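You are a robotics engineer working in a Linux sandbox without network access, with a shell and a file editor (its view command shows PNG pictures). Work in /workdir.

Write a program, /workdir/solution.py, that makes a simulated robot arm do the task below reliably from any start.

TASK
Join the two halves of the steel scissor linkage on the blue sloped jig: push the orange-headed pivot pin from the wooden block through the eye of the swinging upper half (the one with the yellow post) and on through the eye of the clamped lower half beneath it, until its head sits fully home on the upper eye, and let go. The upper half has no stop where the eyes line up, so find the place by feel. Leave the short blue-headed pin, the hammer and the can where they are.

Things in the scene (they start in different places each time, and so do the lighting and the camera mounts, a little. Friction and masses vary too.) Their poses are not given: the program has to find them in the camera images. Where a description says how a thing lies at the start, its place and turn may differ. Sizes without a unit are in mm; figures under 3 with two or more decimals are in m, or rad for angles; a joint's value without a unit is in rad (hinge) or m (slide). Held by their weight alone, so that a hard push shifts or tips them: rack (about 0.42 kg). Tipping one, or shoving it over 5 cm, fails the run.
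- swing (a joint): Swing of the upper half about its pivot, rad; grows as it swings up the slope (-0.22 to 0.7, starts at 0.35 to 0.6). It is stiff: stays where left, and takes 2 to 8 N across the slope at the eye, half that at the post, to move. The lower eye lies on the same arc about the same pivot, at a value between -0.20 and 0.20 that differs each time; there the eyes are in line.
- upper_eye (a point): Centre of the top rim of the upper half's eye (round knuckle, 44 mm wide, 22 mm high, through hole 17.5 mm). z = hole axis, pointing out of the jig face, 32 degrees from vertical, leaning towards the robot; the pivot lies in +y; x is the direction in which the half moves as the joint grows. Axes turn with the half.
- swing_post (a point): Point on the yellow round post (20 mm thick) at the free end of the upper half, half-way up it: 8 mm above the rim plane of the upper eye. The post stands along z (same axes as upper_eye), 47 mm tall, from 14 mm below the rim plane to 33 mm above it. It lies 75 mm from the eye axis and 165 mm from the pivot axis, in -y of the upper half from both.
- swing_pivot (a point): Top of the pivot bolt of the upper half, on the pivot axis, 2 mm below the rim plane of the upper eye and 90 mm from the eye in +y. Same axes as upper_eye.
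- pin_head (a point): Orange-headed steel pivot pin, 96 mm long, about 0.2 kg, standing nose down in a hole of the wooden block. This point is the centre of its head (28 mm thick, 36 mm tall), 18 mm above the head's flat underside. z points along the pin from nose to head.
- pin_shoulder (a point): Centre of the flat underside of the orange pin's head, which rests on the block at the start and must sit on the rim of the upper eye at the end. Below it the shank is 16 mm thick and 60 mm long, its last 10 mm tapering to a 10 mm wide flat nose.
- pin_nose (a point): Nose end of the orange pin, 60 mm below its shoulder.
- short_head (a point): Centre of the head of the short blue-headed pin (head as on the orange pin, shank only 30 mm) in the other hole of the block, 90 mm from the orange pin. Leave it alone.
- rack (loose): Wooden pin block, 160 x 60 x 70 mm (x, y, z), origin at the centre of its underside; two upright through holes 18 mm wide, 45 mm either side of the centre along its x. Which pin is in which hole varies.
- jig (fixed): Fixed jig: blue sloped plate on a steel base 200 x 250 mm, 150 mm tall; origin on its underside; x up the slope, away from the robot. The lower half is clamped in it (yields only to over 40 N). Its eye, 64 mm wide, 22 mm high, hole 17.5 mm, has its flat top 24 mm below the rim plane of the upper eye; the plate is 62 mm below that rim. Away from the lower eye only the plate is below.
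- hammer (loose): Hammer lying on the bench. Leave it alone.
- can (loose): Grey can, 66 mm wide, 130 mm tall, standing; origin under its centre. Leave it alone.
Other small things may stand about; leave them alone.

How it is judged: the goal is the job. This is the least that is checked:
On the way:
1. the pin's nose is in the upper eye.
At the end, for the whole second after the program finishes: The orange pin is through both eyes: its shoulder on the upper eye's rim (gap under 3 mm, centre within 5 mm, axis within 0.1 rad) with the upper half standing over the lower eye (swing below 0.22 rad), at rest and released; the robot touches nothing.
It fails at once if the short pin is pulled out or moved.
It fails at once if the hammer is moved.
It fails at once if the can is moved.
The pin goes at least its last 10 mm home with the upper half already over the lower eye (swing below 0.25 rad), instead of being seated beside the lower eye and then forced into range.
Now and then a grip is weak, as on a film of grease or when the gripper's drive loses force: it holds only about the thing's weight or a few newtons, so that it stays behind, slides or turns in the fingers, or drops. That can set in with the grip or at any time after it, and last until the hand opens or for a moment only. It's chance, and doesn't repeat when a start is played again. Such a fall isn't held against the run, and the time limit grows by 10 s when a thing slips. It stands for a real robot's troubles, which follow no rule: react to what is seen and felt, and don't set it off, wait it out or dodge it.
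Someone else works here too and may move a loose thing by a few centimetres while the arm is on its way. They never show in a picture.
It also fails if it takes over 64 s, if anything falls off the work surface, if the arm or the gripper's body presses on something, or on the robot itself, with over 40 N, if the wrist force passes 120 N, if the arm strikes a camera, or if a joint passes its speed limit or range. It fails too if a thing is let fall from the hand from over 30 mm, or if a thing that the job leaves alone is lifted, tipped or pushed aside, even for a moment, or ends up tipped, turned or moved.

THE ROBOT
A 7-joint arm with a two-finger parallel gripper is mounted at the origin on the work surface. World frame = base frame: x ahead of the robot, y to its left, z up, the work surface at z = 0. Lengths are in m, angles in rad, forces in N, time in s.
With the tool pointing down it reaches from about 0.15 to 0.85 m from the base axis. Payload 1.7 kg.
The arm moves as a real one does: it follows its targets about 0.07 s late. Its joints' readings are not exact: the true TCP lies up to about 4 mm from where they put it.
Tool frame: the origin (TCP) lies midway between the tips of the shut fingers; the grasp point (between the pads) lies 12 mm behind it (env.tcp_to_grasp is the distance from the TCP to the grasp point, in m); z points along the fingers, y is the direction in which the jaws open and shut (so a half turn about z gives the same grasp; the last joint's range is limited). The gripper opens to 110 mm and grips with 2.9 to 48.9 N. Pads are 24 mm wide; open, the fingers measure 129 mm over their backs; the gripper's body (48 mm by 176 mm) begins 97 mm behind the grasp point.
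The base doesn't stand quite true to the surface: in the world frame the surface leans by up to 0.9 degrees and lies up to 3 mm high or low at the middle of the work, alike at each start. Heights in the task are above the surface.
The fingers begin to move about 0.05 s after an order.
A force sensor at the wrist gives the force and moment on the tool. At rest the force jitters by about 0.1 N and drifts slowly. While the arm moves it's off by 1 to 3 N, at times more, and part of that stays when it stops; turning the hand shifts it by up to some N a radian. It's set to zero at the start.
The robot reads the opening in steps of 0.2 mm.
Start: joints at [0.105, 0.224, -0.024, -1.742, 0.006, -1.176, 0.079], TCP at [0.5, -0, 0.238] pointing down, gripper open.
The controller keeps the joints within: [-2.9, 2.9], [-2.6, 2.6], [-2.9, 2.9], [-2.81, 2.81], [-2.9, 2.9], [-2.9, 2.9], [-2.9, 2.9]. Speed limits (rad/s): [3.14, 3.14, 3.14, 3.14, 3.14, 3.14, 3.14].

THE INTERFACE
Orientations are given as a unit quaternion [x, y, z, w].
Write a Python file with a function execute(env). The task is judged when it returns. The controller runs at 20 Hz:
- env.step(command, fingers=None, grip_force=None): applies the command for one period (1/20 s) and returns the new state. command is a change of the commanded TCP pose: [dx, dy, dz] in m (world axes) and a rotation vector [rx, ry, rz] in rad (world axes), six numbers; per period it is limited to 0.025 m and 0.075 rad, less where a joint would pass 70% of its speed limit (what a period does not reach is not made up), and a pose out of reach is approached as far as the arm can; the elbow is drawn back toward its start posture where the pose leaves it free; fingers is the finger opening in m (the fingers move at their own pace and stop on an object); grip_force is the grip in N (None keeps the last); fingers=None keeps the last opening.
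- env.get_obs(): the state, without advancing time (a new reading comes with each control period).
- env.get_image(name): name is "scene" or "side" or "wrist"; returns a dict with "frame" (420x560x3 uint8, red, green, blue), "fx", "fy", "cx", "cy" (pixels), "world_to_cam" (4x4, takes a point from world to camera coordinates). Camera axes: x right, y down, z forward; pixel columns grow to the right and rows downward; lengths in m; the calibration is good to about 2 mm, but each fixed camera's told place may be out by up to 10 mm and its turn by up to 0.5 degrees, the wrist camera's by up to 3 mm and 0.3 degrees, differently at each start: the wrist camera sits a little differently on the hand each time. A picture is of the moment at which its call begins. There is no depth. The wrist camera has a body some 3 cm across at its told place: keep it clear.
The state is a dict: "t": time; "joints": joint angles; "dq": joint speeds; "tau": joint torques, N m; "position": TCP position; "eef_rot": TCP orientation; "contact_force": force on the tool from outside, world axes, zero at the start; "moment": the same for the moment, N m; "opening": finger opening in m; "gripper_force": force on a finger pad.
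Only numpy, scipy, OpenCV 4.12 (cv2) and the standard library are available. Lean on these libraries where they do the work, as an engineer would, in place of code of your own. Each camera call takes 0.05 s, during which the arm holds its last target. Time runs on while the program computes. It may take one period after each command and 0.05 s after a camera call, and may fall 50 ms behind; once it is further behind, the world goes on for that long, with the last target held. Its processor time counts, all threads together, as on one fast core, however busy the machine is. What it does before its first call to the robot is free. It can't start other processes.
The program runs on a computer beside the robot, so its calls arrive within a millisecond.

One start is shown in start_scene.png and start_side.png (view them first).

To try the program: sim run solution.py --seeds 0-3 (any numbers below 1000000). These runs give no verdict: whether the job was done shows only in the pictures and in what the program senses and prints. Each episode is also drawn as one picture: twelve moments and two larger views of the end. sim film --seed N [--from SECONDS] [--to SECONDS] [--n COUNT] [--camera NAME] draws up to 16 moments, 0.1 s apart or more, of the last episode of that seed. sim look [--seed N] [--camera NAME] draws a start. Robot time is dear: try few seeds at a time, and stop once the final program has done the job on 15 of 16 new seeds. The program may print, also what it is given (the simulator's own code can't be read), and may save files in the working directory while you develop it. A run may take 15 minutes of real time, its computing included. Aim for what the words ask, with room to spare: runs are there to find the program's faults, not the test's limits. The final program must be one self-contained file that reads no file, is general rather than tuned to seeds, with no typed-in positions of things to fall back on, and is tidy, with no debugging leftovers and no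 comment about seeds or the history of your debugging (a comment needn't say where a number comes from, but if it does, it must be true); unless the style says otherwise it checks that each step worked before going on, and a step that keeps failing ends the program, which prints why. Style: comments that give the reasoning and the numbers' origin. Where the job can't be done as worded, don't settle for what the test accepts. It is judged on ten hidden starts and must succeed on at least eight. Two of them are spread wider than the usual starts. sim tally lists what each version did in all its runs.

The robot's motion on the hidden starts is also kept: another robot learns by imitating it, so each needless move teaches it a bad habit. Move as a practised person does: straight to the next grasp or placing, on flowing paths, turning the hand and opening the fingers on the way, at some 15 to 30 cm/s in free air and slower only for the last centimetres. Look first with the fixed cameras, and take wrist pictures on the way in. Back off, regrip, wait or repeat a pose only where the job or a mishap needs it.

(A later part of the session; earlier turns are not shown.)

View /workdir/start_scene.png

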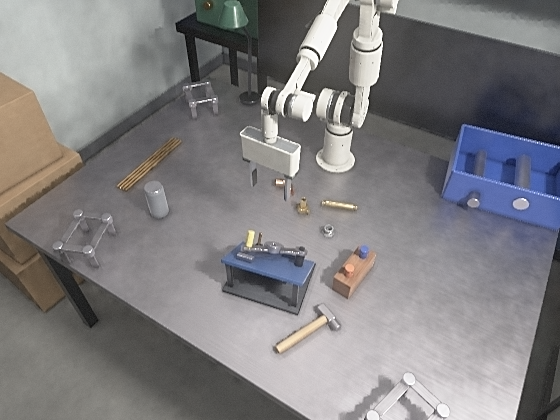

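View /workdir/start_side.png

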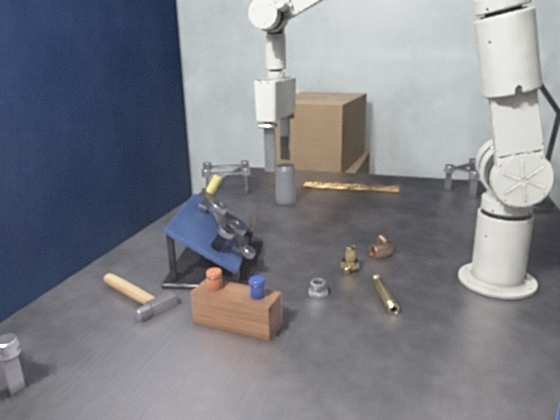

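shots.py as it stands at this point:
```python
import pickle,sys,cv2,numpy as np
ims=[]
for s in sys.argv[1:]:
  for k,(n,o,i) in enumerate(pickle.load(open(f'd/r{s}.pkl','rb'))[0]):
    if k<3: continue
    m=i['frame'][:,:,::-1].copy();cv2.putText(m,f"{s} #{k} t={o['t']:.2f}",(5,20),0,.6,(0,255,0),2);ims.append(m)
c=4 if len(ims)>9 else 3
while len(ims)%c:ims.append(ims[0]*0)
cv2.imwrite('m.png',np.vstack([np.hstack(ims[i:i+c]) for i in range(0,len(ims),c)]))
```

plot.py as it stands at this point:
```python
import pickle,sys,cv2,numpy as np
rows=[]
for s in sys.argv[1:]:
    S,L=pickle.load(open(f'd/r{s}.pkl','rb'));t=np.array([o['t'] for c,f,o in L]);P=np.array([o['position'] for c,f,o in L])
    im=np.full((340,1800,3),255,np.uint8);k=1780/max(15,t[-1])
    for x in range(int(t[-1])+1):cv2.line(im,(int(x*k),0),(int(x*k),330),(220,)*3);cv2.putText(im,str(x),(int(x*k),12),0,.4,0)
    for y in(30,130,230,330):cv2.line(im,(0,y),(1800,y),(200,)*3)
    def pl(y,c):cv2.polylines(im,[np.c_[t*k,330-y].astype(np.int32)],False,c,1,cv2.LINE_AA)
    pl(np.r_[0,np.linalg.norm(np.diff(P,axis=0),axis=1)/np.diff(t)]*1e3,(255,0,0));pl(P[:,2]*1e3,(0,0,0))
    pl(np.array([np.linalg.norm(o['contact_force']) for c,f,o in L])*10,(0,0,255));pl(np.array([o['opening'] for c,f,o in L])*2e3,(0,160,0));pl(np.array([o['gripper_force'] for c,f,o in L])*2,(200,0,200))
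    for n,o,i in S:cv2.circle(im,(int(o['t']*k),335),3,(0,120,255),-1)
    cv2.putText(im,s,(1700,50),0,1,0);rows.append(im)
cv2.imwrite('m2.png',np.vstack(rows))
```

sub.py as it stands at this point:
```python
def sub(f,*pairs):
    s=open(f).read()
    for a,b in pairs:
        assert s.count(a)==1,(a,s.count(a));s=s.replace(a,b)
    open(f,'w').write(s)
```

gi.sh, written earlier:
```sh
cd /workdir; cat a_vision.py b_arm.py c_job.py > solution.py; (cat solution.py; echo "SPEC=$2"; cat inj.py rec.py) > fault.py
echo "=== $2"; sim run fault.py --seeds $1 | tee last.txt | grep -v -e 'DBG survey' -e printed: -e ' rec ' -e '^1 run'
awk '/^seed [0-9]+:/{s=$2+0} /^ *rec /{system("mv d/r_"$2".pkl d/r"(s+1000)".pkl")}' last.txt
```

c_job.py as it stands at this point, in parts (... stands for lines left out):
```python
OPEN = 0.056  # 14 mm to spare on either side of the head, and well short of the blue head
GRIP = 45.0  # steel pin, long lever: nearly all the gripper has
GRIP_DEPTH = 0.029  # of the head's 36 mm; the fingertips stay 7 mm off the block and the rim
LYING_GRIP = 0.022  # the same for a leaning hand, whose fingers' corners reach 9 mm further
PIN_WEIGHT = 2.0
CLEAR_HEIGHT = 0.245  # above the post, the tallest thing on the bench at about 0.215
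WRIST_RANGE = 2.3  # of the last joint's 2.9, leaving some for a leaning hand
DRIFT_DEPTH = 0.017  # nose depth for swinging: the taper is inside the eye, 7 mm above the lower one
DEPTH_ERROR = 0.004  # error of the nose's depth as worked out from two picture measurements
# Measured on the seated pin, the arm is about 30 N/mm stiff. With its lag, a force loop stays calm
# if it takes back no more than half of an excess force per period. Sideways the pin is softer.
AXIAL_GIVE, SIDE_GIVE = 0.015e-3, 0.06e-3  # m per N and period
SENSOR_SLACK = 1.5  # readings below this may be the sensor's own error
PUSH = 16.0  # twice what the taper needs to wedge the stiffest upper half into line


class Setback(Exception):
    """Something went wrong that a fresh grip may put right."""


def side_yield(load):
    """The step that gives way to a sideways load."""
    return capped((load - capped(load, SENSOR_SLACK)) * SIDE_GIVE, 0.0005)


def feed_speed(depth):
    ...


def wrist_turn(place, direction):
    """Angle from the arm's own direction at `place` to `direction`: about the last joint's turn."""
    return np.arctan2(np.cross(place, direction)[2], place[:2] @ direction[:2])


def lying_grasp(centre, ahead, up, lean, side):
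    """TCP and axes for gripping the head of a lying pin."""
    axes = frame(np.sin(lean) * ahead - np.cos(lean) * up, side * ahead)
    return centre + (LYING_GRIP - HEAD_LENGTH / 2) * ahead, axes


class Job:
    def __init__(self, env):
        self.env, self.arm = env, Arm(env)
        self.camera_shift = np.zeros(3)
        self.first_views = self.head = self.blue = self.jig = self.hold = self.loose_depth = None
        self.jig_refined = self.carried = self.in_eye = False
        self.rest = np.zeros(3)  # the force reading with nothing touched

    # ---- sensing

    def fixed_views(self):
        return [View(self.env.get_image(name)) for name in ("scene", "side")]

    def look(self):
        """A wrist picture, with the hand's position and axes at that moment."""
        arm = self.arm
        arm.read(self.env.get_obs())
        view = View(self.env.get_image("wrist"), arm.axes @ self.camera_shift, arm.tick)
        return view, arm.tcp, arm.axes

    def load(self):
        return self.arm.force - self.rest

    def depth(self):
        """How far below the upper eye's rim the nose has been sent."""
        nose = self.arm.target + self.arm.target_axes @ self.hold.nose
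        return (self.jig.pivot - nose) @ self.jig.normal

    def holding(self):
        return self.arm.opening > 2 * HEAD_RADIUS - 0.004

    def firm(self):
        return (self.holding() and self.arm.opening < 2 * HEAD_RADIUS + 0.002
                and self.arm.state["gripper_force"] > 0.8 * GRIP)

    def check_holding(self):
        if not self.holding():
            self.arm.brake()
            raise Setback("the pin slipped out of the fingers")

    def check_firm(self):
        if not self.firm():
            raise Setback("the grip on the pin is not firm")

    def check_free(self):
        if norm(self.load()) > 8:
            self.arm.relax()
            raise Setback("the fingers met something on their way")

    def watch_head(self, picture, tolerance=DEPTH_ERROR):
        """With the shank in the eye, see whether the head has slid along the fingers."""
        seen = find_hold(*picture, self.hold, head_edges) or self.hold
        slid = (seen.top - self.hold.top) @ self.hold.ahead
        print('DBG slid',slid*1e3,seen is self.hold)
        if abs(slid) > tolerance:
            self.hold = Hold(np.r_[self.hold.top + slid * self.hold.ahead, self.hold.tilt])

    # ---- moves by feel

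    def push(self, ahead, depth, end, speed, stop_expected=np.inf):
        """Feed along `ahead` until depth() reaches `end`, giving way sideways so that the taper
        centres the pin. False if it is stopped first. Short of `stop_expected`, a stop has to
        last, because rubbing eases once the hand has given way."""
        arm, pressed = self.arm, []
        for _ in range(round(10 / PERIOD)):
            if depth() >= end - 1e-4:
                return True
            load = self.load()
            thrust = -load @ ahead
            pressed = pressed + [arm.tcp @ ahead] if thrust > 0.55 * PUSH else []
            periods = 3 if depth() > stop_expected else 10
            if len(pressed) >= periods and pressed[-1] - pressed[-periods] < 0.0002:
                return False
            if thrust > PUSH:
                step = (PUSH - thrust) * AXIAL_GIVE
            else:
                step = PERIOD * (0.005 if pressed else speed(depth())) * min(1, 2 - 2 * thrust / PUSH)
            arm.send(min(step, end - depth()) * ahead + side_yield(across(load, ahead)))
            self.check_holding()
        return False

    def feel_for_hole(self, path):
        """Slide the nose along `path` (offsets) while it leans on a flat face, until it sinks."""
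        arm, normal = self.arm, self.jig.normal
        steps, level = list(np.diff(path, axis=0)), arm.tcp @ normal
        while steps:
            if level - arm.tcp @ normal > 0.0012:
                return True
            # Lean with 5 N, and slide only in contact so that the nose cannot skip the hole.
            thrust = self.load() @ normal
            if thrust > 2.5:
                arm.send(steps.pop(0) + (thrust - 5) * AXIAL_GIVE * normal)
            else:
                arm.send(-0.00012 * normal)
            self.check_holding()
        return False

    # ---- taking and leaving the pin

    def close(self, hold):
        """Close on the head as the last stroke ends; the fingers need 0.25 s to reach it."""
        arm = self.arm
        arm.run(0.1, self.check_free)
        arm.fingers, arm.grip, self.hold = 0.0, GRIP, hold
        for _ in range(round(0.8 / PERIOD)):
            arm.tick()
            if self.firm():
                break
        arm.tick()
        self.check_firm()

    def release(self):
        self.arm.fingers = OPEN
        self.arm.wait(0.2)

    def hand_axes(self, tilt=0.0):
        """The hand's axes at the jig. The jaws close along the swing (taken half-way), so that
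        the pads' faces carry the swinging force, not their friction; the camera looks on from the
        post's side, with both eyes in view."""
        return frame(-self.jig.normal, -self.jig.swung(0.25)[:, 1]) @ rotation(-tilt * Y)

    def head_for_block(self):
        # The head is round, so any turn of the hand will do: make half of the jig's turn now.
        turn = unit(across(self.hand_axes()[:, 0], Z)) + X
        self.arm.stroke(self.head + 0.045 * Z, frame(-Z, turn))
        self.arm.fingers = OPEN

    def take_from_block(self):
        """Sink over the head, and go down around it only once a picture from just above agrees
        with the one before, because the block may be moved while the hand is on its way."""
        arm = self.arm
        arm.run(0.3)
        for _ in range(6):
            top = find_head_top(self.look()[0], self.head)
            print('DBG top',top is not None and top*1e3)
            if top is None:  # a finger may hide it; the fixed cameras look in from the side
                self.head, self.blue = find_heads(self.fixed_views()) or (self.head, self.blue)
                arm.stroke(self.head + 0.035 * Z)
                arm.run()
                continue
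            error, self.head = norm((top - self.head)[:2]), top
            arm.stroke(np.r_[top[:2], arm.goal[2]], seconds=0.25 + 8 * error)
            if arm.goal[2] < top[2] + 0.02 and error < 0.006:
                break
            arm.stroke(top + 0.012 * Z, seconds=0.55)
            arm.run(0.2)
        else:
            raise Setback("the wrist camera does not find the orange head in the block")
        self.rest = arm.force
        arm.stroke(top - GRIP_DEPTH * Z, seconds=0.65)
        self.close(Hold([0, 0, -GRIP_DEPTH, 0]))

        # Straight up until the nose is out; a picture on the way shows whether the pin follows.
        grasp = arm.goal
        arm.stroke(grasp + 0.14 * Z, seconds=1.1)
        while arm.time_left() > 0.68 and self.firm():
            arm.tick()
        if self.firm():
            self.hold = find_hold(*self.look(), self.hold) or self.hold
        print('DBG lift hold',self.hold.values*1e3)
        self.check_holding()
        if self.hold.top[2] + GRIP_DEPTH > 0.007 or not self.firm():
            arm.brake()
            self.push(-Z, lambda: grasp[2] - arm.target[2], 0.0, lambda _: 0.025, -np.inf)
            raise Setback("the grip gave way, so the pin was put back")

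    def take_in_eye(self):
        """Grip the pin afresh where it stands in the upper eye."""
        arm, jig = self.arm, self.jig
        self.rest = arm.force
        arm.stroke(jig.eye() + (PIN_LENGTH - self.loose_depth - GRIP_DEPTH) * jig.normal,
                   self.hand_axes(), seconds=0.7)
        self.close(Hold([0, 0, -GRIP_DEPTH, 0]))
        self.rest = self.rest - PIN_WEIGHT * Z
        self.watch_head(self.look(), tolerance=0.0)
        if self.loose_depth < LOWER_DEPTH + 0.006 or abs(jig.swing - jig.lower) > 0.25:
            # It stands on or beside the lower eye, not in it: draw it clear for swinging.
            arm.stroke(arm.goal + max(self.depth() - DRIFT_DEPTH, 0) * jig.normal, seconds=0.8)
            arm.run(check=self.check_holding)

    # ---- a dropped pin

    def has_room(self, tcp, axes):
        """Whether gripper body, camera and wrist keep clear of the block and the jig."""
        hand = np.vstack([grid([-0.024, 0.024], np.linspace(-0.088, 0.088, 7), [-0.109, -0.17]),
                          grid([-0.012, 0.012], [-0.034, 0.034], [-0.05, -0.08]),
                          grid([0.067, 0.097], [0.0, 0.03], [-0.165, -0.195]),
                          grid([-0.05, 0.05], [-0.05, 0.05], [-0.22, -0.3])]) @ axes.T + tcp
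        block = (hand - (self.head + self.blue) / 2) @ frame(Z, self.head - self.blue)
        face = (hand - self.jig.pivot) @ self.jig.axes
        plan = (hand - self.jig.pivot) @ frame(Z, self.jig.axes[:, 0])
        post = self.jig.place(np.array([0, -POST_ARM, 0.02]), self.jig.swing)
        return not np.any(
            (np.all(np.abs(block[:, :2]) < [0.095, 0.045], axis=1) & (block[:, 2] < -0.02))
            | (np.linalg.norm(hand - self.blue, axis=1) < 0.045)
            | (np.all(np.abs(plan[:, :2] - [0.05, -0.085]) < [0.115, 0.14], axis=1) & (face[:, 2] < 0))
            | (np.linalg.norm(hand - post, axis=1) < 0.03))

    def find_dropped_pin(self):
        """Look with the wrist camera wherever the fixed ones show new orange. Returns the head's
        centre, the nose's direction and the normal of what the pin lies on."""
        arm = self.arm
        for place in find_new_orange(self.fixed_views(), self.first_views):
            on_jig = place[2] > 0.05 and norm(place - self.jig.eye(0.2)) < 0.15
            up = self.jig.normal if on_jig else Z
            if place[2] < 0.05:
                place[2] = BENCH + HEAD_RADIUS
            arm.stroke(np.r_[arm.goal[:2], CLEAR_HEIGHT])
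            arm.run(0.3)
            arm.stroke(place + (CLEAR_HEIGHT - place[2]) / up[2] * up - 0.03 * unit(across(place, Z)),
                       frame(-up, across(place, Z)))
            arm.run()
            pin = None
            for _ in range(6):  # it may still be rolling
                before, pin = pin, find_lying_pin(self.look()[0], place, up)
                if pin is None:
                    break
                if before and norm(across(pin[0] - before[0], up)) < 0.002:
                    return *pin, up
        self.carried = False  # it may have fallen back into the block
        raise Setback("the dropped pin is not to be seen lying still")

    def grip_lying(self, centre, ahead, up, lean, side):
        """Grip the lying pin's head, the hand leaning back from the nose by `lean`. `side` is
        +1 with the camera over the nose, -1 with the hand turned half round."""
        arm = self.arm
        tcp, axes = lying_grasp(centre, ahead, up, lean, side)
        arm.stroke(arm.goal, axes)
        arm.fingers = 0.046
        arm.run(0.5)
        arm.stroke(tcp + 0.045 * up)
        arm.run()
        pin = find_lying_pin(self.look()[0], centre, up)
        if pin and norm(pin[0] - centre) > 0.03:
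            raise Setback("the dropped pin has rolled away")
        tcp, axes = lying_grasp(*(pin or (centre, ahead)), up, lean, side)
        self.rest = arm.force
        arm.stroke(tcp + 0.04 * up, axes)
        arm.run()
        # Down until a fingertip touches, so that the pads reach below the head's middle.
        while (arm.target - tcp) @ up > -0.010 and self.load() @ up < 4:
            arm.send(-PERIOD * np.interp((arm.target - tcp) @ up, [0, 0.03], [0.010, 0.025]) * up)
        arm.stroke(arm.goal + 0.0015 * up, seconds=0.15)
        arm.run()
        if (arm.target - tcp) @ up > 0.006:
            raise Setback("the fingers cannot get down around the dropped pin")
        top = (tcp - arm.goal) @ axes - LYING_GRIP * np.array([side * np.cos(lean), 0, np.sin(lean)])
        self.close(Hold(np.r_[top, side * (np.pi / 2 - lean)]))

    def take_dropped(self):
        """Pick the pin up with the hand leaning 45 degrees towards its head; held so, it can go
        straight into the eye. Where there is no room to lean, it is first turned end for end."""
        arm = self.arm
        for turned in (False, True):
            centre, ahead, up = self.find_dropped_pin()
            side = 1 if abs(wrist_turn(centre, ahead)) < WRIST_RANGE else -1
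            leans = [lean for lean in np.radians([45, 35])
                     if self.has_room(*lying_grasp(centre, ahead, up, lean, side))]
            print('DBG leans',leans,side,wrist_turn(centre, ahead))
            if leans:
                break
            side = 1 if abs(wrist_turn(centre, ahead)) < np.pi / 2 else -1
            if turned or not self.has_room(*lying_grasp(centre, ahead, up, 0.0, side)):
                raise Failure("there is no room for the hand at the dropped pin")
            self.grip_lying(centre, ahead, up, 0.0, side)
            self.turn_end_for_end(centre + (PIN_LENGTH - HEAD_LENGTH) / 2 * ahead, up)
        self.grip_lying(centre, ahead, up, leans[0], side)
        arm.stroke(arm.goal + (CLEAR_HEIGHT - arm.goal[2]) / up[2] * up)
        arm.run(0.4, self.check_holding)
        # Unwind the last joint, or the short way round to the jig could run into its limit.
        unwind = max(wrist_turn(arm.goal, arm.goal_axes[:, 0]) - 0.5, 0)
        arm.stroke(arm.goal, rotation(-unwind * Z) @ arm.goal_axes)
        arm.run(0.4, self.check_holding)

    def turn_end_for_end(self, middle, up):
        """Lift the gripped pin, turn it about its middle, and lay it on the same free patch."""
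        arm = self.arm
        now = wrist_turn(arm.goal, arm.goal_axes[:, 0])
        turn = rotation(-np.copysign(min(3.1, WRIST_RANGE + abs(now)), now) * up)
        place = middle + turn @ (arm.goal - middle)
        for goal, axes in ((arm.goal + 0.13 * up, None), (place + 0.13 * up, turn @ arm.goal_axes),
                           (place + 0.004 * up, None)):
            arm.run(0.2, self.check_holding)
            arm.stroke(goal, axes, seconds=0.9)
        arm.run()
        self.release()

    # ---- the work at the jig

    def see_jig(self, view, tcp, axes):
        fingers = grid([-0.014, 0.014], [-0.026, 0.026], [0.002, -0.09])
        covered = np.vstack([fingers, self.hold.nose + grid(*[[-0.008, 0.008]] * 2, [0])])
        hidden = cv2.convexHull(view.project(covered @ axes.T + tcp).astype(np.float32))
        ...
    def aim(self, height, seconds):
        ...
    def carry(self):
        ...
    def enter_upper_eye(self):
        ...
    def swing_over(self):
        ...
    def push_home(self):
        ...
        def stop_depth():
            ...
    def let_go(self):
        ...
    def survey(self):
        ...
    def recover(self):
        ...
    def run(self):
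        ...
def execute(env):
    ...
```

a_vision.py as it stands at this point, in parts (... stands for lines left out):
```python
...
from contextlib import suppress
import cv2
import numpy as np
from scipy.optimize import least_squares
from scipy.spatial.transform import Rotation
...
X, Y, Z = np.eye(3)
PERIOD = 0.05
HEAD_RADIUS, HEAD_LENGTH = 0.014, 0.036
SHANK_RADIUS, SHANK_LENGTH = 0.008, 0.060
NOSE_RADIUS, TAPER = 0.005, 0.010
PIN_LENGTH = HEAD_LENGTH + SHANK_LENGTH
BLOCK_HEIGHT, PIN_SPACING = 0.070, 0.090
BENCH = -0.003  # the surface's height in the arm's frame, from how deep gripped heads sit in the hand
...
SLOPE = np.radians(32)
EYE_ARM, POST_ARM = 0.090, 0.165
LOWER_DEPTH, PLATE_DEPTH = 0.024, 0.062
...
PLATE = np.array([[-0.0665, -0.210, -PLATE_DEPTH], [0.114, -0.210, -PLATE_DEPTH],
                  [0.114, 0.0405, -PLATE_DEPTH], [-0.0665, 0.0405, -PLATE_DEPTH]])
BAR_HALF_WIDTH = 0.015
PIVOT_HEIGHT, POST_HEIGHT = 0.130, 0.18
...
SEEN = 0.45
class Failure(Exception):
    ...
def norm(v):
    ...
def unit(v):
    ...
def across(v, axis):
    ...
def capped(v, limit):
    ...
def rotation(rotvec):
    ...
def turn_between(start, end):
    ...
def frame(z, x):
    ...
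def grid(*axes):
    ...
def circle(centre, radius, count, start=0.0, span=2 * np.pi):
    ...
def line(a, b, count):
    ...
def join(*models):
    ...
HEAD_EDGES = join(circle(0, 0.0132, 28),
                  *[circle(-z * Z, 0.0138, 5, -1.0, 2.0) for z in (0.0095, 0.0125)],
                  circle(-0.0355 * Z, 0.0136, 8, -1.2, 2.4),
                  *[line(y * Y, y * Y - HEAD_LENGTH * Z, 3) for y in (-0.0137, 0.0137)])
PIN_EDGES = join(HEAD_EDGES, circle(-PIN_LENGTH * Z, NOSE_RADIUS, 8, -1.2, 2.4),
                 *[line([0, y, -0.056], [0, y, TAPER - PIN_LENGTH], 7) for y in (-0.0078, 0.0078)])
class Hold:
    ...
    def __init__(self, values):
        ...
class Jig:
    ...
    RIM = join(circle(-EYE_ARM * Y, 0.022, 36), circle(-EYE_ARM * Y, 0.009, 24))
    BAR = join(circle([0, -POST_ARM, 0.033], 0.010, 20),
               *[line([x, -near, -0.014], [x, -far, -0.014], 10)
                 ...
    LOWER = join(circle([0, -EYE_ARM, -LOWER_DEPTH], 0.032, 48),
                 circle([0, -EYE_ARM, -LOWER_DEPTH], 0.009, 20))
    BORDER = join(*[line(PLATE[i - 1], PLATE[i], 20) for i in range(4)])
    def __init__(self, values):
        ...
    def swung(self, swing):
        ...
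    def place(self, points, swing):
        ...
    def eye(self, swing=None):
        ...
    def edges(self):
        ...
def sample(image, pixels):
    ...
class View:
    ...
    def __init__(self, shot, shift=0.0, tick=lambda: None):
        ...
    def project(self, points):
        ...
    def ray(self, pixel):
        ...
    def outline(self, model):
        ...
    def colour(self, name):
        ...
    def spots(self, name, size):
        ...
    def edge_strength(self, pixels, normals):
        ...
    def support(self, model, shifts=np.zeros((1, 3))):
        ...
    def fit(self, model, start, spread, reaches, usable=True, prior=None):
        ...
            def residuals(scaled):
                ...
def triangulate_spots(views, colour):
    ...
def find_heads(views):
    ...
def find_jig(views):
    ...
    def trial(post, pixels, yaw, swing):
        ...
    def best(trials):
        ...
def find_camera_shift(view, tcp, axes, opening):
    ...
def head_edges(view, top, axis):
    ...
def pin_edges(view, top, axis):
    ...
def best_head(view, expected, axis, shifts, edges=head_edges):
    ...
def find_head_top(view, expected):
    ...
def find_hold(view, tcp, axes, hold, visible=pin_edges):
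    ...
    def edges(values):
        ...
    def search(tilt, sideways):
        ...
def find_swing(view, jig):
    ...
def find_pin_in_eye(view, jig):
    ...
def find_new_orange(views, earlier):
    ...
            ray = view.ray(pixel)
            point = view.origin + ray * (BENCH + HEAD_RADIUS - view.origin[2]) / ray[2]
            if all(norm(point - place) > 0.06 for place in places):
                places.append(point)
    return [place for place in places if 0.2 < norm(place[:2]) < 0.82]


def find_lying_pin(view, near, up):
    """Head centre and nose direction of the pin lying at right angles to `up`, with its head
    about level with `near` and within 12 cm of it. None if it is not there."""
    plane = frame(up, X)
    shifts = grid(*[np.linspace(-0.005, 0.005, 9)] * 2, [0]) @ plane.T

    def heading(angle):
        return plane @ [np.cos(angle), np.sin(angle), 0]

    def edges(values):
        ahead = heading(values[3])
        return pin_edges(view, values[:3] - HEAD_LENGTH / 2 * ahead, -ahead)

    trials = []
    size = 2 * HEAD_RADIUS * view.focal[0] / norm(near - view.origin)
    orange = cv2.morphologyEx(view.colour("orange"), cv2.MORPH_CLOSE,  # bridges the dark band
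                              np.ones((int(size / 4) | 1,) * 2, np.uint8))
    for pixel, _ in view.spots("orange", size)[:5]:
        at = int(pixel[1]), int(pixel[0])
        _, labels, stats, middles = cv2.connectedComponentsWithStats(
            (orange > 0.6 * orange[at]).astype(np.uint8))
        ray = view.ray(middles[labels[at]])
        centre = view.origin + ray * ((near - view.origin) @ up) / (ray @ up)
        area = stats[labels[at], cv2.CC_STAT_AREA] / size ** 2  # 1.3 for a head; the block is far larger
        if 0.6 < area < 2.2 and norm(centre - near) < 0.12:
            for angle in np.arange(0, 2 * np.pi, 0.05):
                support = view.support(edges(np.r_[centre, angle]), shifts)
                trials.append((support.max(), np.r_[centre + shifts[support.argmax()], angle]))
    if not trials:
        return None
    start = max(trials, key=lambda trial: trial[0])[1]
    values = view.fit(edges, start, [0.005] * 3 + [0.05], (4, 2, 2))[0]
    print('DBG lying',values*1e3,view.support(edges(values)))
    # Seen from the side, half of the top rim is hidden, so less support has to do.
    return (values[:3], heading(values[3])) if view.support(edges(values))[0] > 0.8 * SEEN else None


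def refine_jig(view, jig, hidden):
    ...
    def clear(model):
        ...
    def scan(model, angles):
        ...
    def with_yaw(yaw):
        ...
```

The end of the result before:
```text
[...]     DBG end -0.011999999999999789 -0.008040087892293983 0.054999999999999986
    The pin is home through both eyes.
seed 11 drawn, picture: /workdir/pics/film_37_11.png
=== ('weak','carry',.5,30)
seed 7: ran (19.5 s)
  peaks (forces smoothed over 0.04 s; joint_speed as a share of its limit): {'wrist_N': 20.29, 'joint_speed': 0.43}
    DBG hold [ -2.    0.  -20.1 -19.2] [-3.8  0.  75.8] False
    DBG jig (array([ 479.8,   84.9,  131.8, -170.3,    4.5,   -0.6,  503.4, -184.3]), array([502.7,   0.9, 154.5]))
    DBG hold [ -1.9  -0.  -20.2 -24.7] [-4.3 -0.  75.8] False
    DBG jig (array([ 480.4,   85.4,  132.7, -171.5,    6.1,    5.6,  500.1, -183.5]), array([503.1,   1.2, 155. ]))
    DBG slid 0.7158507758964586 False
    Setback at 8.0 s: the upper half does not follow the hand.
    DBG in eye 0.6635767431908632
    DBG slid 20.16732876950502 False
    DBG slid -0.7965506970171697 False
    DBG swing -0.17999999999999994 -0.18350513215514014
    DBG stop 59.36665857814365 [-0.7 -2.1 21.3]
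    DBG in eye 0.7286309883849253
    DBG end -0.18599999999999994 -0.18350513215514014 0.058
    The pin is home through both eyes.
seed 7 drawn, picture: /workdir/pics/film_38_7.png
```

```bash
cd /workdir; python3 shots.py 1007 1000; python3 plot.py 1007 1003 1011
```

View /workdir/m.png

View /workdir/m2.png

View /workdir/pics/film_34_3.png

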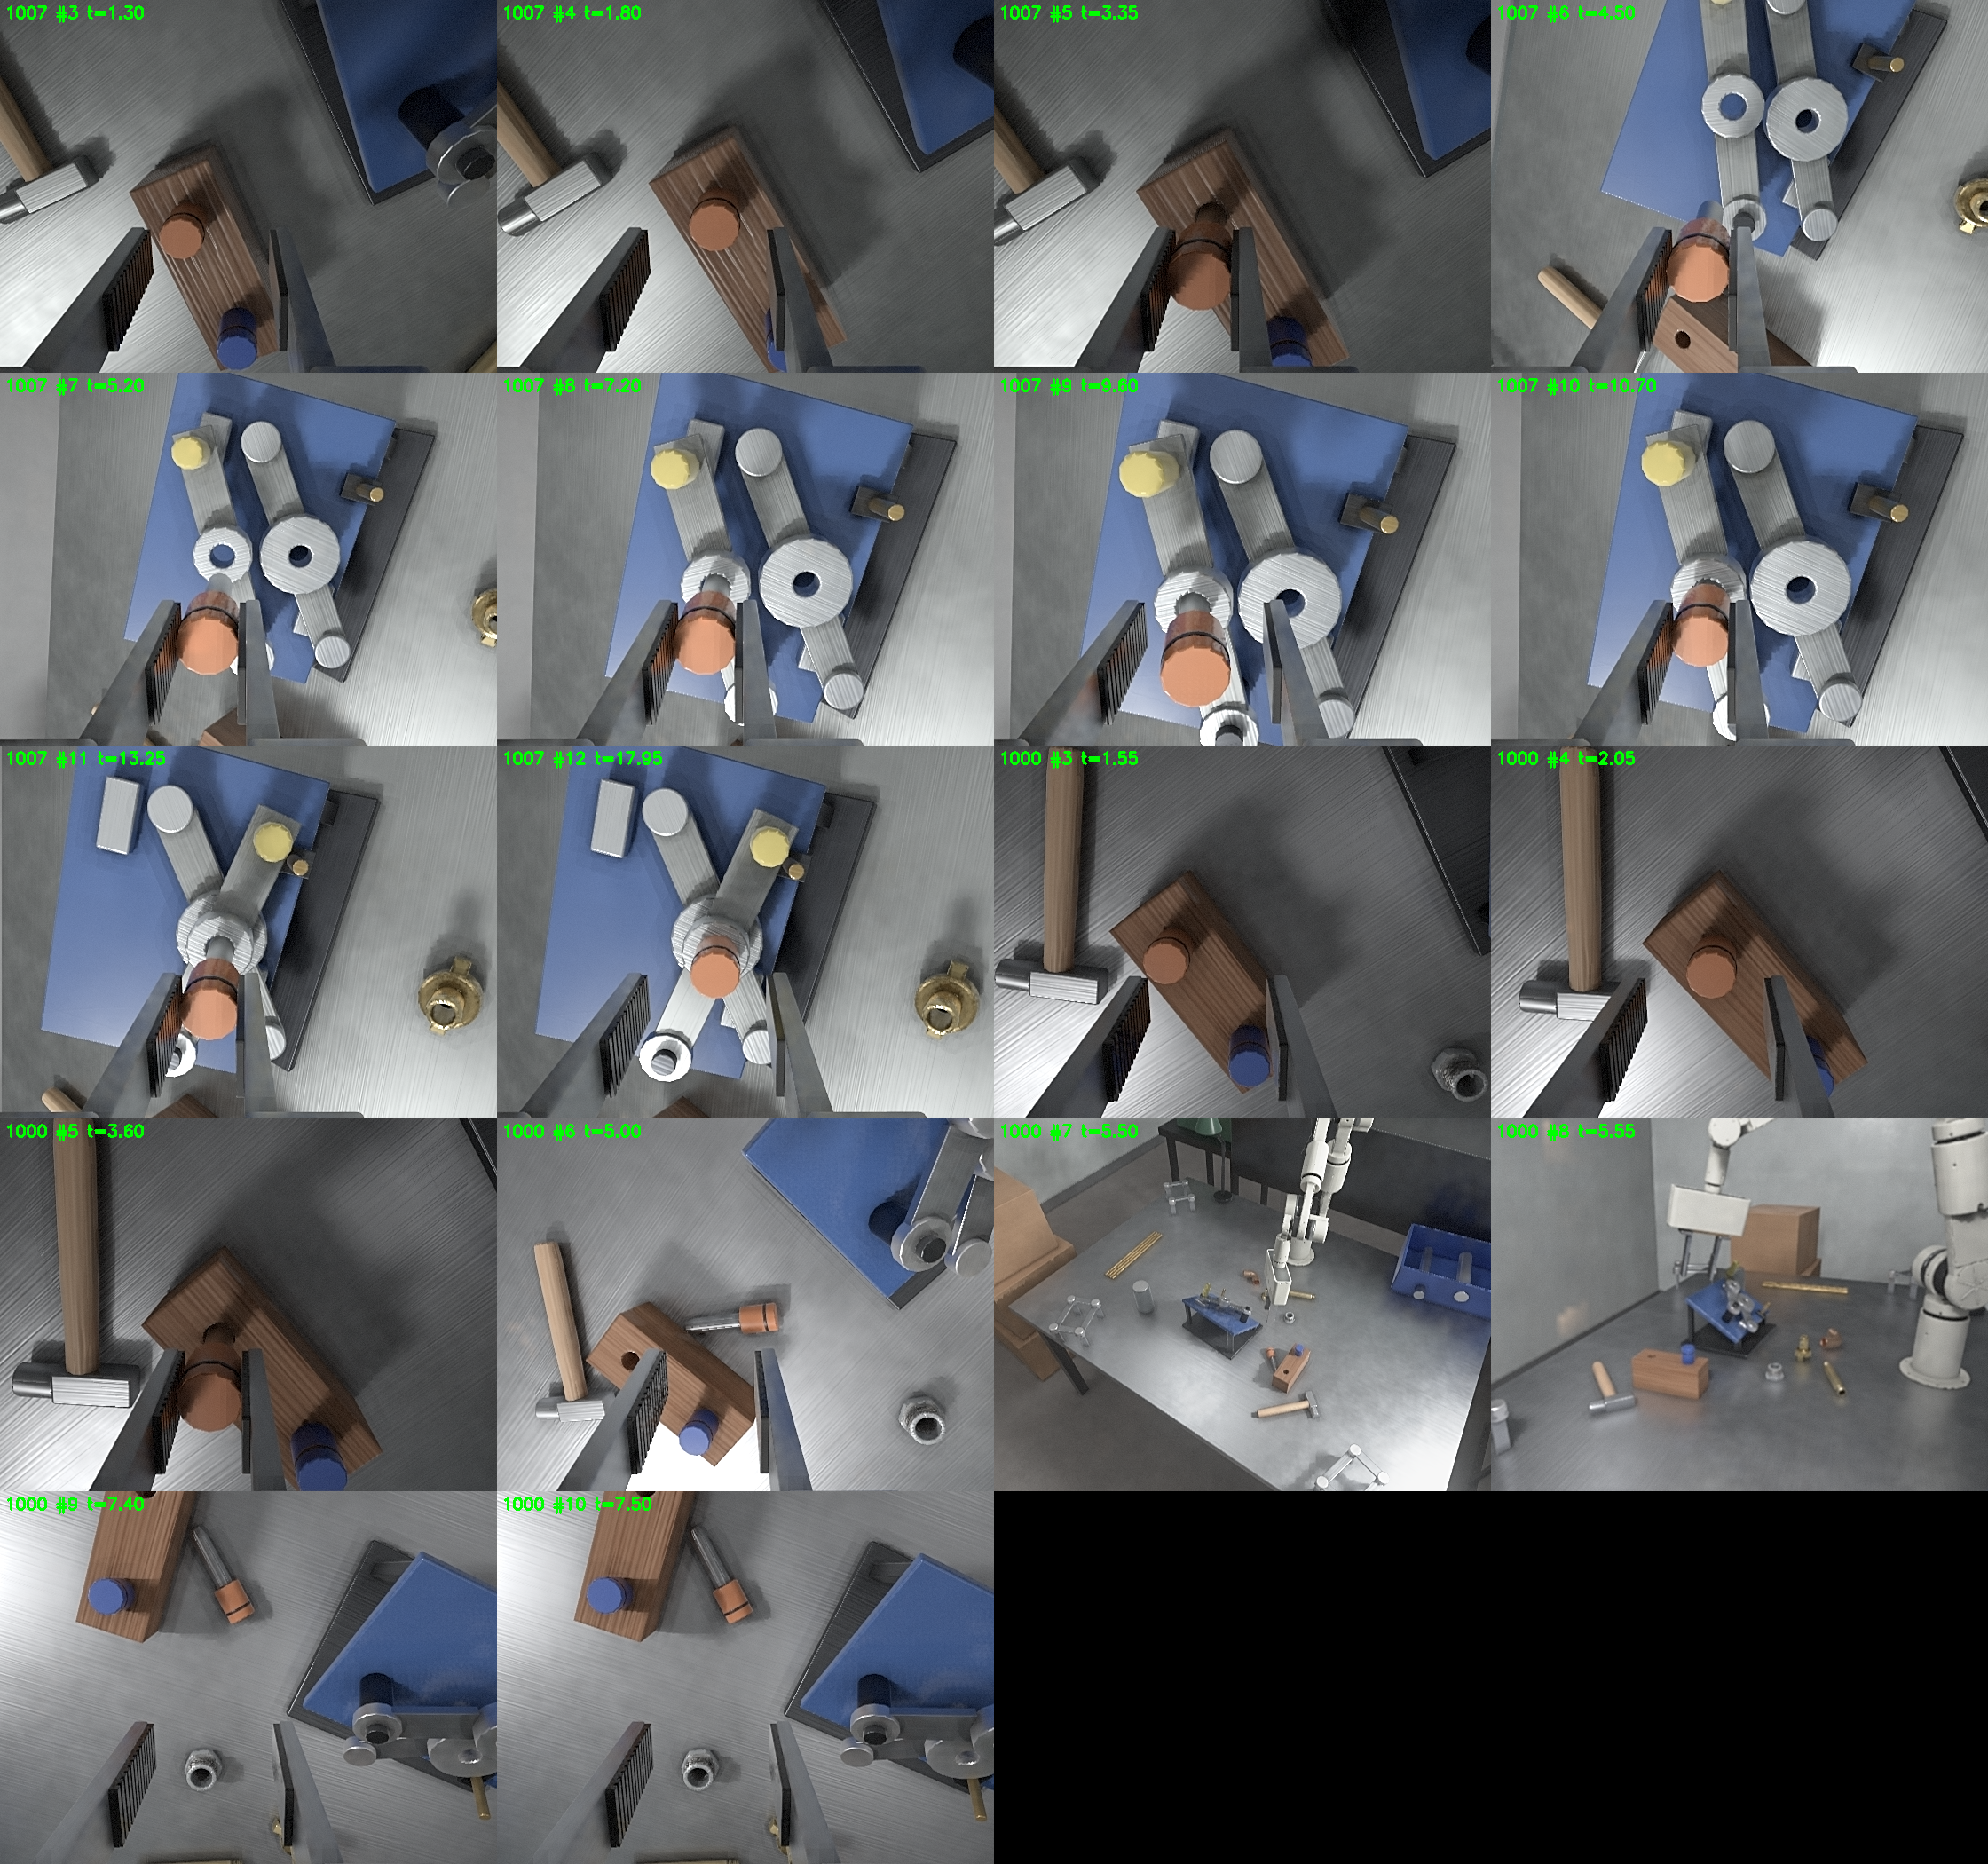

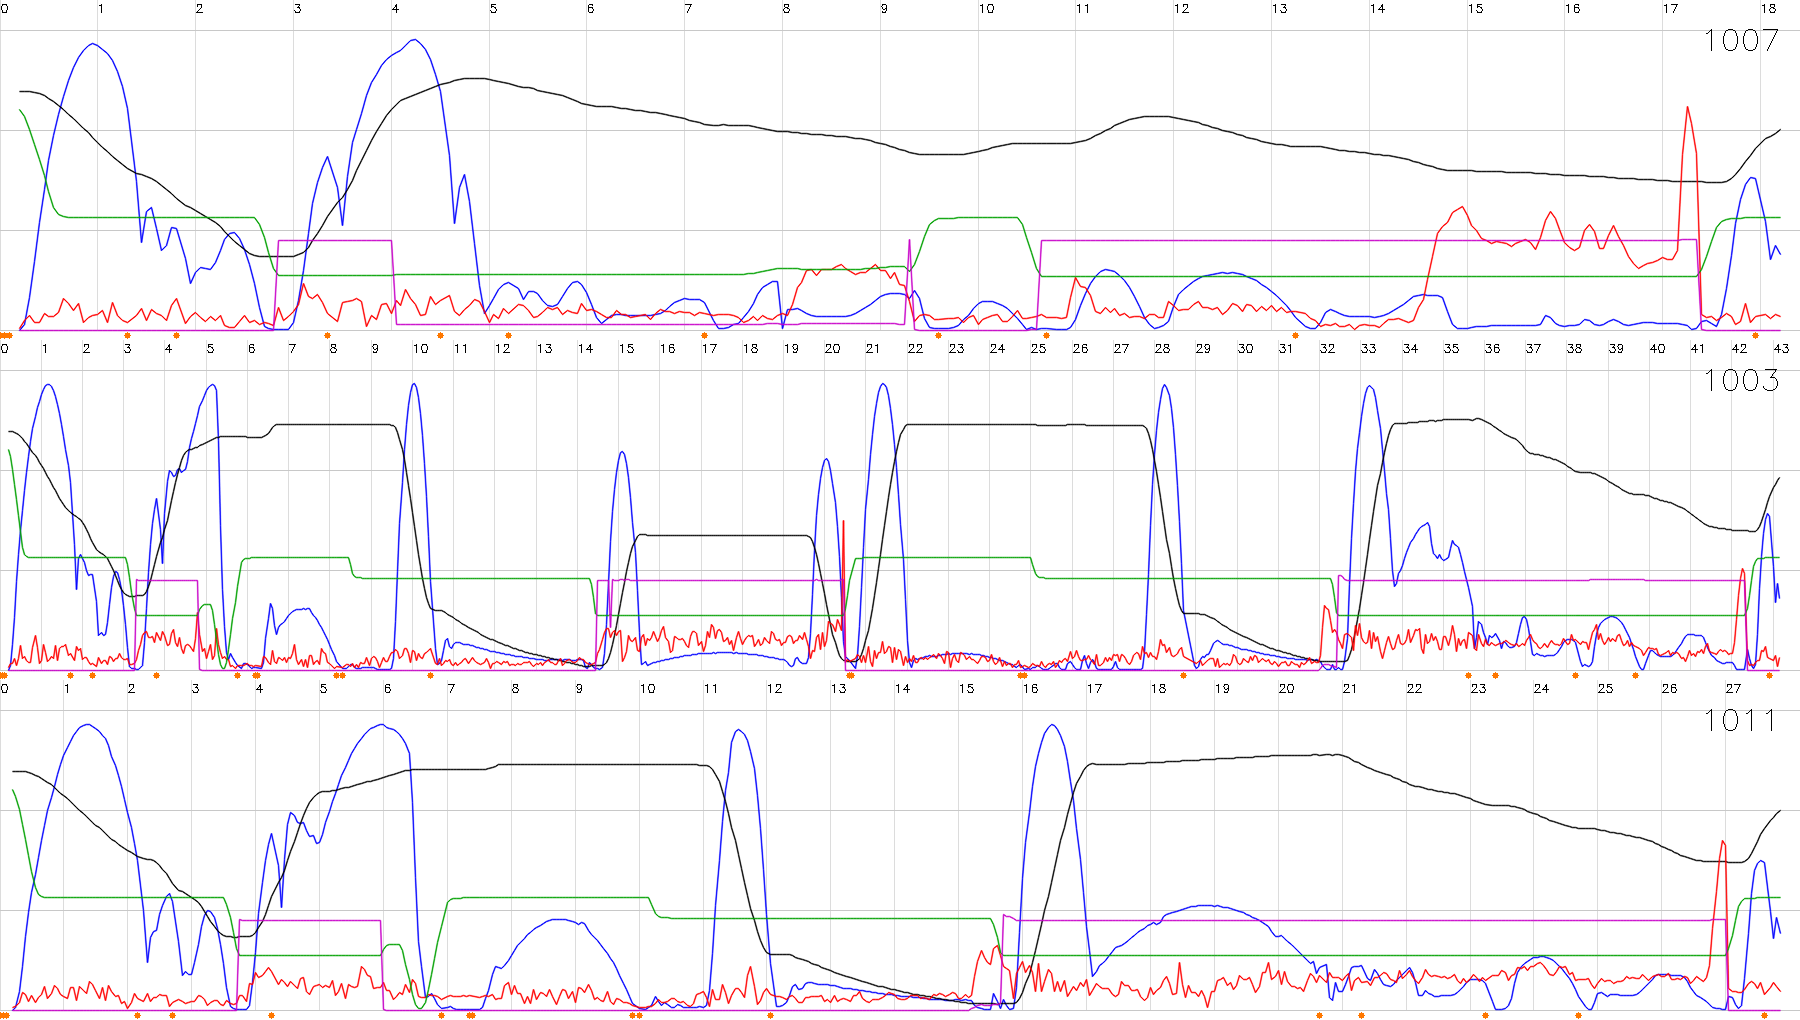

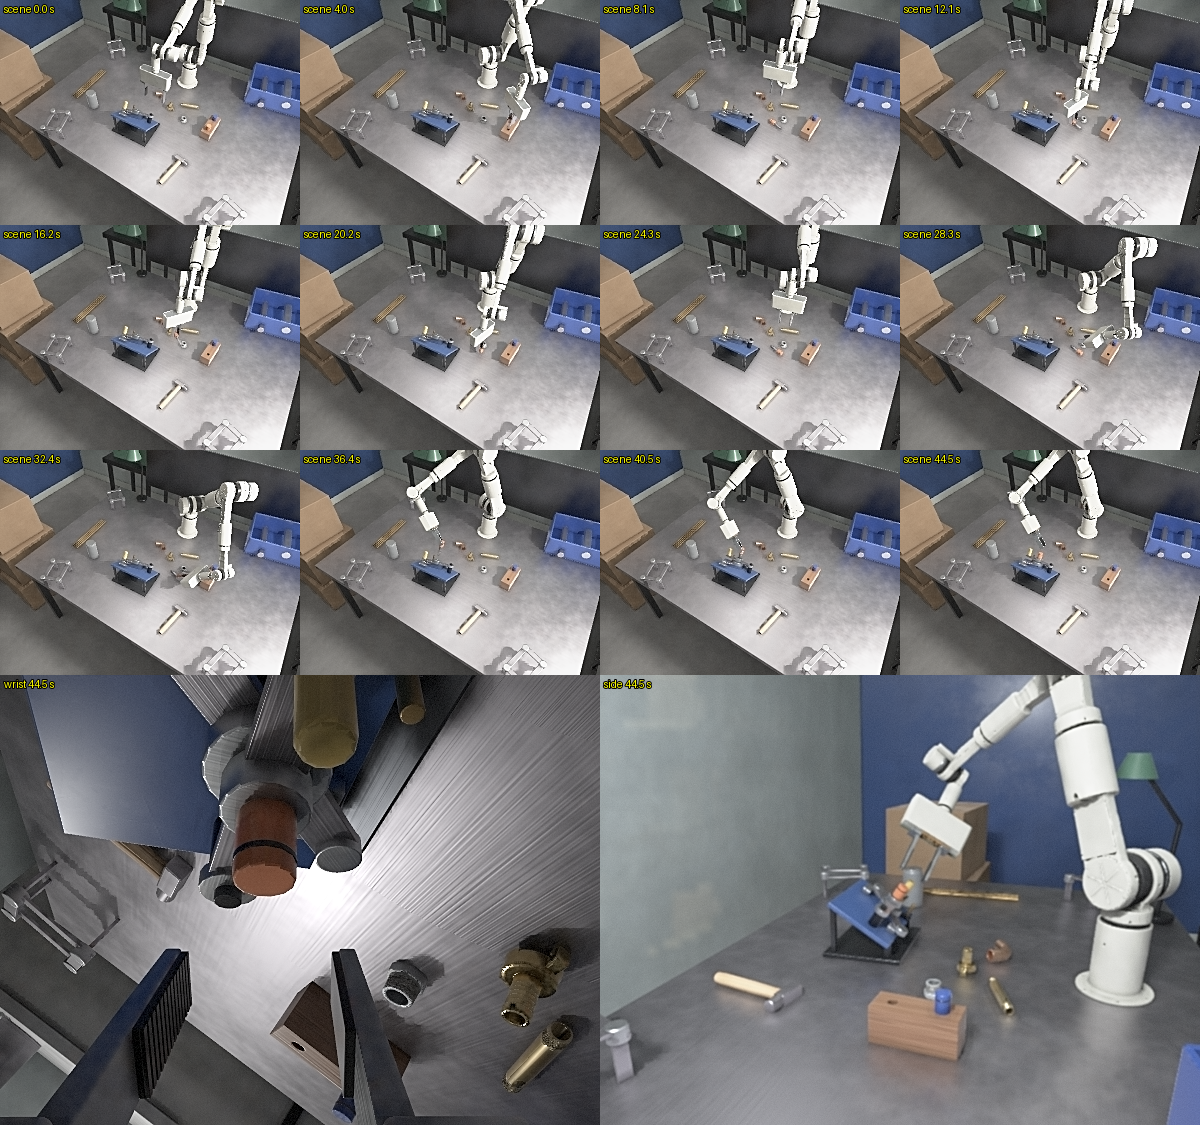

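```bash
cd /workdir; python3 - <<'E'
from sub import sub
s=open('c_job.py').read()
a=s.index("    def has_room");b=s.index("    # ---- the work at the jig")
s=s[:a]+'''    def clear(self, points):
        """Whether all the points keep about 1 cm from the block, the short pin and the jig."""
        jig = self.jig
        block = (points - (self.head + self.blue) / 2) @ frame(Z, self.head - self.blue)
        in_block = np.all(np.abs(block[:, :2]) < [0.092, 0.042], axis=1) & (block[:, 2] < -0.026)
        in_blue = (np.linalg.norm((points - self.blue)[:, :2], axis=1) < 0.035) & (block[:, 2] < 0.01)
        plan = (points - jig.place(PLATE.mean(0), 0.0)) @ frame(Z, jig.axes[:, 0])
        in_jig = (np.all(np.abs(plan[:, :2]) < [0.12, 0.14], axis=1)
                  & ((points - jig.pivot) @ jig.normal < 0.005))
        post = jig.place(np.array([0, -POST_ARM, 0.02]), jig.swing)
        in_post = np.linalg.norm(points - post, axis=1) < 0.03
        return not np.any(in_block | in_blue | in_jig | in_post)

    def has_room(self, centre, ahead, lean, side):
        tcp, axes = lying_grasp(centre, ahead, lean, side)
        return self.clear(HAND_OUTLINE @ axes.T + tcp)

    def leaning_grasp(self, centre, ahead):
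        """(lean, side) of a leaning grasp for which there is room, or None. With less lean than
        35 degrees, the hand would later come too near the jig's face."""
        side = 1 if abs(wrist_turn(centre, ahead)) < WRIST_RANGE else -1
        return next(((lean, side) for lean in np.radians([45, 35])
                     if self.has_room(centre, ahead, lean, side)), None)

    def find_dropped_pin(self):
        """Look with the wrist camera wherever the fixed ones show new orange. Returns the head's
        centre and the nose's direction."""
        arm = self.arm
        arm.stroke(np.r_[arm.goal[:2], max(arm.goal[2], CLEAR_HEIGHT)])
        arm.run(0.3)
        for place in find_new_orange(self.fixed_views(), self.first_views):
            if place[2] > 0.05 and norm(place - self.jig.eye()) < 0.14:
                raise Failure("the pin has fallen into the linkage, out of the fingers' reach")
            place[2] = BENCH + HEAD_RADIUS + (BLOCK_HEIGHT if place[2] > 0.05 else 0)
            outward = unit(across(place, Z))
            arm.stroke(np.r_[place[:2], CLEAR_HEIGHT] - 0.03 * outward, frame(-Z, outward))
            arm.run()
            pin = None
            for _ in range(12):  # it may still be rolling
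                before, pin = pin, find_lying_pin(self.look()[0], place)
                if pin is None:
                    break
                if before and norm((pin[0] - before[0])[:2]) < 0.002:
                    return pin
        self.carried = False  # it may have fallen back into the block
        raise Setback("the dropped pin is not to be seen lying still")

    def grip_lying(self, centre, ahead, lean, side):
        """Turn the hand while it is still high up, sink, look once more, and grip the head."""
        arm = self.arm
        tcp, axes = lying_grasp(centre, ahead, lean, side)
        arm.stroke(np.r_[tcp[:2], arm.goal[2]], axes)
        arm.fingers = 0.046  # narrower than usual, for whatever may lie beside the pin
        arm.run(0.5)
        arm.stroke(tcp + 0.04 * Z)
        arm.run()
        pin = find_lying_pin(self.look()[0], centre) or (centre, ahead)
        if norm(pin[0] - centre) > 0.015:
            raise Setback("the dropped pin has rolled on")
        tcp, axes = lying_grasp(*pin, lean, side)
        self.rest = arm.force
        arm.stroke(tcp + 0.025 * Z, axes)
        arm.run(check=self.check_free)
        # Down until a fingertip touches, so that the pads reach below the head's middle.
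        while arm.target[2] > tcp[2] - 0.010 and self.load()[2] < 4:
            arm.send(-PERIOD * np.interp(arm.target[2] - tcp[2], [0, 0.015], [0.010, 0.025]) * Z)
        arm.stroke(arm.goal + 0.0015 * Z, seconds=0.15)
        arm.run()
        if arm.target[2] > tcp[2] + 0.007:
            raise Setback("the fingers cannot get down around the dropped pin")
        top = (pin[0] - HEAD_LENGTH / 2 * pin[1] - arm.goal) @ axes
        self.close(Hold(np.r_[top, side * (np.pi / 2 - lean)]))

    def turn_lying(self, centre, ahead):
        """Lift the pin with the hand upright and lay it back on the same spot, turned about its
        middle by the least angle that makes room for a leaning grasp."""
        arm = self.arm
        side = 1 if abs(wrist_turn(centre, ahead)) < np.pi / 2 else -1
        middle = centre + SHANK_LENGTH / 2 * ahead

        def helps(angle):
            new_ahead = rotation(angle * Z) @ ahead
            new_centre = middle - SHANK_LENGTH / 2 * new_ahead
            return (abs(wrist_turn(centre, side * ahead) + angle) < WRIST_RANGE
                    and self.clear(middle + np.outer([-0.5, 0, 0.5], PIN_LENGTH * new_ahead))
                    and self.has_room(new_centre, new_ahead, 0.0, side)
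                    and self.leaning_grasp(new_centre, new_ahead))

        angles = [a for a in np.arange(-3.0, 3.01, 0.1) if helps(a - 0.1) and helps(a + 0.1)]
        if not angles or not self.has_room(centre, ahead, 0.0, side):
            raise Failure("there is no room for the hand at the dropped pin")
        self.grip_lying(centre, ahead, 0.0, side)
        turn = rotation(min(angles, key=abs) * Z)
        place = middle + turn @ (arm.goal - middle)
        for goal, axes in ((arm.goal + 0.12 * Z, None), (place + 0.12 * Z, turn @ arm.goal_axes),
                           (place + 0.015 * Z, None)):
            arm.run(0.2, self.check_holding)
            arm.stroke(goal, axes, seconds=0.8)
        arm.run(check=self.check_holding)
        self.push(-Z, lambda: place[2] - arm.target[2], -0.001, lambda _: 0.015, -np.inf)
        self.release()

    def take_dropped(self):
        """Pick the pin up with the hand leaning towards its head; held so, it can go straight
        into the eye."""
        arm = self.arm
        pin = self.find_dropped_pin()
        if not self.leaning_grasp(*pin):
            self.turn_lying(*pin)
            pin = self.find_dropped_pin()
        grasp = self.leaning_grasp(*pin)
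        if not grasp:
            raise Failure("there is no room for the hand at the dropped pin, even after turning it")
        self.grip_lying(*pin, *grasp)
        arm.stroke(np.r_[arm.goal[:2], CLEAR_HEIGHT])
        arm.run(0.4, self.check_holding)
        # Unwind the last joint, or the short way round to the jig could run into its limit.
        unwind = max(wrist_turn(arm.goal, arm.goal_axes[:, 0]) - 0.5, 0)
        arm.stroke(arm.goal, rotation(-unwind * Z) @ arm.goal_axes)
        arm.run(0.4, self.check_holding)

'''+s[b:]
a=s.index("def lying_grasp");b=s.index("class Job")
s=s[:a]+'''def lying_grasp(centre, ahead, lean, side):
    """TCP and axes for gripping the head of a lying pin, the hand leaning back from the nose.
    `side` is +1 with the camera over the nose, -1 with the hand turned half round."""
    axes = frame(np.sin(lean) * ahead - np.cos(lean) * Z, side * ahead)
    return centre + (LYING_GRIP - HEAD_LENGTH / 2) * ahead, axes


'''+s[b:]
open('c_job.py','w').write(s)
sub('c_job.py',('''

class Setback''','''
# Points on the fingers, the gripper's body, the camera and (roughly) the wrist, in tool axes.
HAND_OUTLINE = np.vstack([grid([-0.012, 0.012], [-0.033, 0.033], [0.0, -0.04, -0.08]),
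                          grid([-0.024, 0.024], np.linspace(-0.088, 0.088, 7), [-0.109, -0.17]),
                          grid([0.067, 0.097], [0.0, 0.03], [-0.165, -0.195]),
                          grid([-0.05, 0.05], [-0.05, 0.05], [-0.22, -0.3])])


class Setback'''),
('''        if self.loose_depth < LOWER_DEPTH + 0.006 or''','''        if self.hold.top[2] + GRIP_DEPTH > 0.008:  # a wedged pin comes free as it is straightened
            raise Setback("the pin sank as the fingers closed, so the grip is too shallow")
        if self.depth() < LOWER_DEPTH + 0.006 or'''),
('''        self.carried = False  # it may have fallen back into the block
''','''        self.carried = False  # it may have fallen back into the block: look there next
'''),
('''            raise Setback("the wrist camera does not find the orange head in the block")''',
'''            self.carried = self.hold is not None  # if it was ever gripped, look elsewhere next
            raise Setback("the wrist camera does not find the orange head in the block")'''),
("        for _ in range(6):\n            top","        for _ in range(5):\n            top"))
s=open('c_job.py').read().replace('self.carried','self.left_block');open('c_job.py','w').write(s)
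sub('a_vision.py',
('''def find_lying_pin(view, near, up):
    """Head centre and nose direction of the pin lying at right angles to `up`, with its head
    about level with `near` and within 12 cm of it. None if it is not there."""
    plane = frame(up, X)
    shifts = grid(*[np.linspace(-0.005, 0.005, 9)] * 2, [0]) @ plane.T
''','''def find_lying_pin(view, near):
    """Head centre and nose direction of the pin lying flat, its head about level with `near` and
    within 12 cm of it. None if it is not there."""
    shifts = grid(*[np.linspace(-0.005, 0.005, 9)] * 2, [0])
'''),("plane @ [np.cos(angle), np.sin(angle), 0]","np.array([np.cos(angle), np.sin(angle), 0])"),
('''    # Seen from the side, half of the top rim is hidden, so less support has to do.
''',''),("0.8 * SEEN","SEEN"))
E
sed -i "s/-e 'DBG top'/-e 'DBG top' -e 'DBG jig (' -e 'DBG hold'/" gi.sh
sh gi.sh 0 "('drop','carry',.25,.3)"; sh gi.sh 7 "('weak','carry',.5,30)"; sh gi.sh 1 "('drop','swing_over',.1,.3)"; sh gi.sh 6 "('weak','push_home',.1,30)"
```

```text
=== ('drop','carry',.25,.3)
seed 0: stopped at 9.40 s: the program stopped with an error, or used up its computing time (9.4 s)
  peaks (forces smoothed over 0.04 s; joint_speed as a share of its limit): {'wrist_N': 4.3, 'joint_speed': 0.32}
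    Traceback (most recent call last):
      File "/workdir/fault.py", line 1204, in execute
        try:_execute(p)
            ~~~~~~~~^^^
      File "/workdir/fault.py", line 1158, in execute
        Job(env).run()
        ~~~~~~~~~~~~^^
      File "/workdir/fault.py", line 1141, in run
        take_pin()
        ~~~~~~~~^^
      File "/workdir/fault.py", line 956, in take_dropped
        pin = self.find_dropped_pin()
      File "/workdir/fault.py", line 889, in find_dropped_pin
        before, pin = pin, find_lying_pin(self.look()[0], place)
                           ~~~~~~~~~~~~~~^^^^^^^^^^^^^^^^^^^^^^^
      File "/workdir/fault.py", line 471, in find_lying_pin
        centre = view.origin + ray * ((near - view.origin) @ up) / (ray @ up)
                                                             ^^
    NameError: name 'up' is not defined. Did you mean: 'np'?
    Setback at 3.5 s: the grip gave way, so the pin was put back.
    Setback at 6.6 s: the pin slipped out of the fingers.
seed 0 drawn, picture: /workdir/pics/film_39_0.png
=== ('weak','carry',.5,30)
seed 7: ran (18.0 s)
  peaks (forces smoothed over 0.04 s; joint_speed as a share of its limit): {'wrist_N': 22.04, 'joint_speed': 0.47}
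    DBG slid 0.15592370737546546 False
    Setback at 7.9 s: the upper half does not follow the hand.
    DBG in eye 0.7420503226759626
    DBG slid -1.0338306074338874 False
    DBG slid -0.2527420868585727 False
    DBG swing -0.17399999999999993 -0.18364076701059243
    DBG stop 60.057233184811196 [-2.1 -0.6 19.3]
    DBG in eye 0.7297890224475707
    DBG end -0.17999999999999994 -0.18364076701059243 0.056999999999999995
    The pin is home through both eyes.
seed 7 drawn, picture: /workdir/pics/film_40_7.png
=== ('drop','swing_over',.1,.3)
seed 1: ran (16.7 s)
  peaks (forces smoothed over 0.04 s; joint_speed as a share of its limit): {'wrist_N': 18.16, 'joint_speed': 0.38}
    DBG slid -0.14741312305648635 False
    Setback at 8.0 s: the upper half does not follow the hand.
    DBG in eye 0.49532720605531033
    DBG slid -0.18565551936543592 False
    DBG slid 0.8465053218601921 False
    DBG swing 0.1980000000000004 0.1795787044394697
    DBG stop 58.81447755764111 [-0.7  0.4 16.7]
    DBG in eye 0.7229273752574262
    DBG end 0.1860000000000004 0.1795787044394697 0.05899999999999994
    The pin is home through both eyes.
seed 1 drawn, picture: /workdir/pics/film_41_1.png
=== ('weak','push_home',.1,30)
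seed 6: ran (15.25 s)
  peaks (forces smoothed over 0.04 s; joint_speed as a share of its limit): {'wrist_N': 13.97, 'joint_speed': 0.37}
    DBG slid -0.39727663917889694 False
    DBG slid 0.10354742910995045 False
    DBG swing -0.041999999999999815 -0.05080220618326481
    DBG stop 61.08233532951377 [-1.8 -0.4 15.8]
    DBG in eye 0.7208933544543333
    DBG end -0.06599999999999984 -0.05080220618326481 0.05699999999999999
    The pin is home through both eyes.
seed 6 drawn, picture: /workdir/pics/film_42_6.png
```

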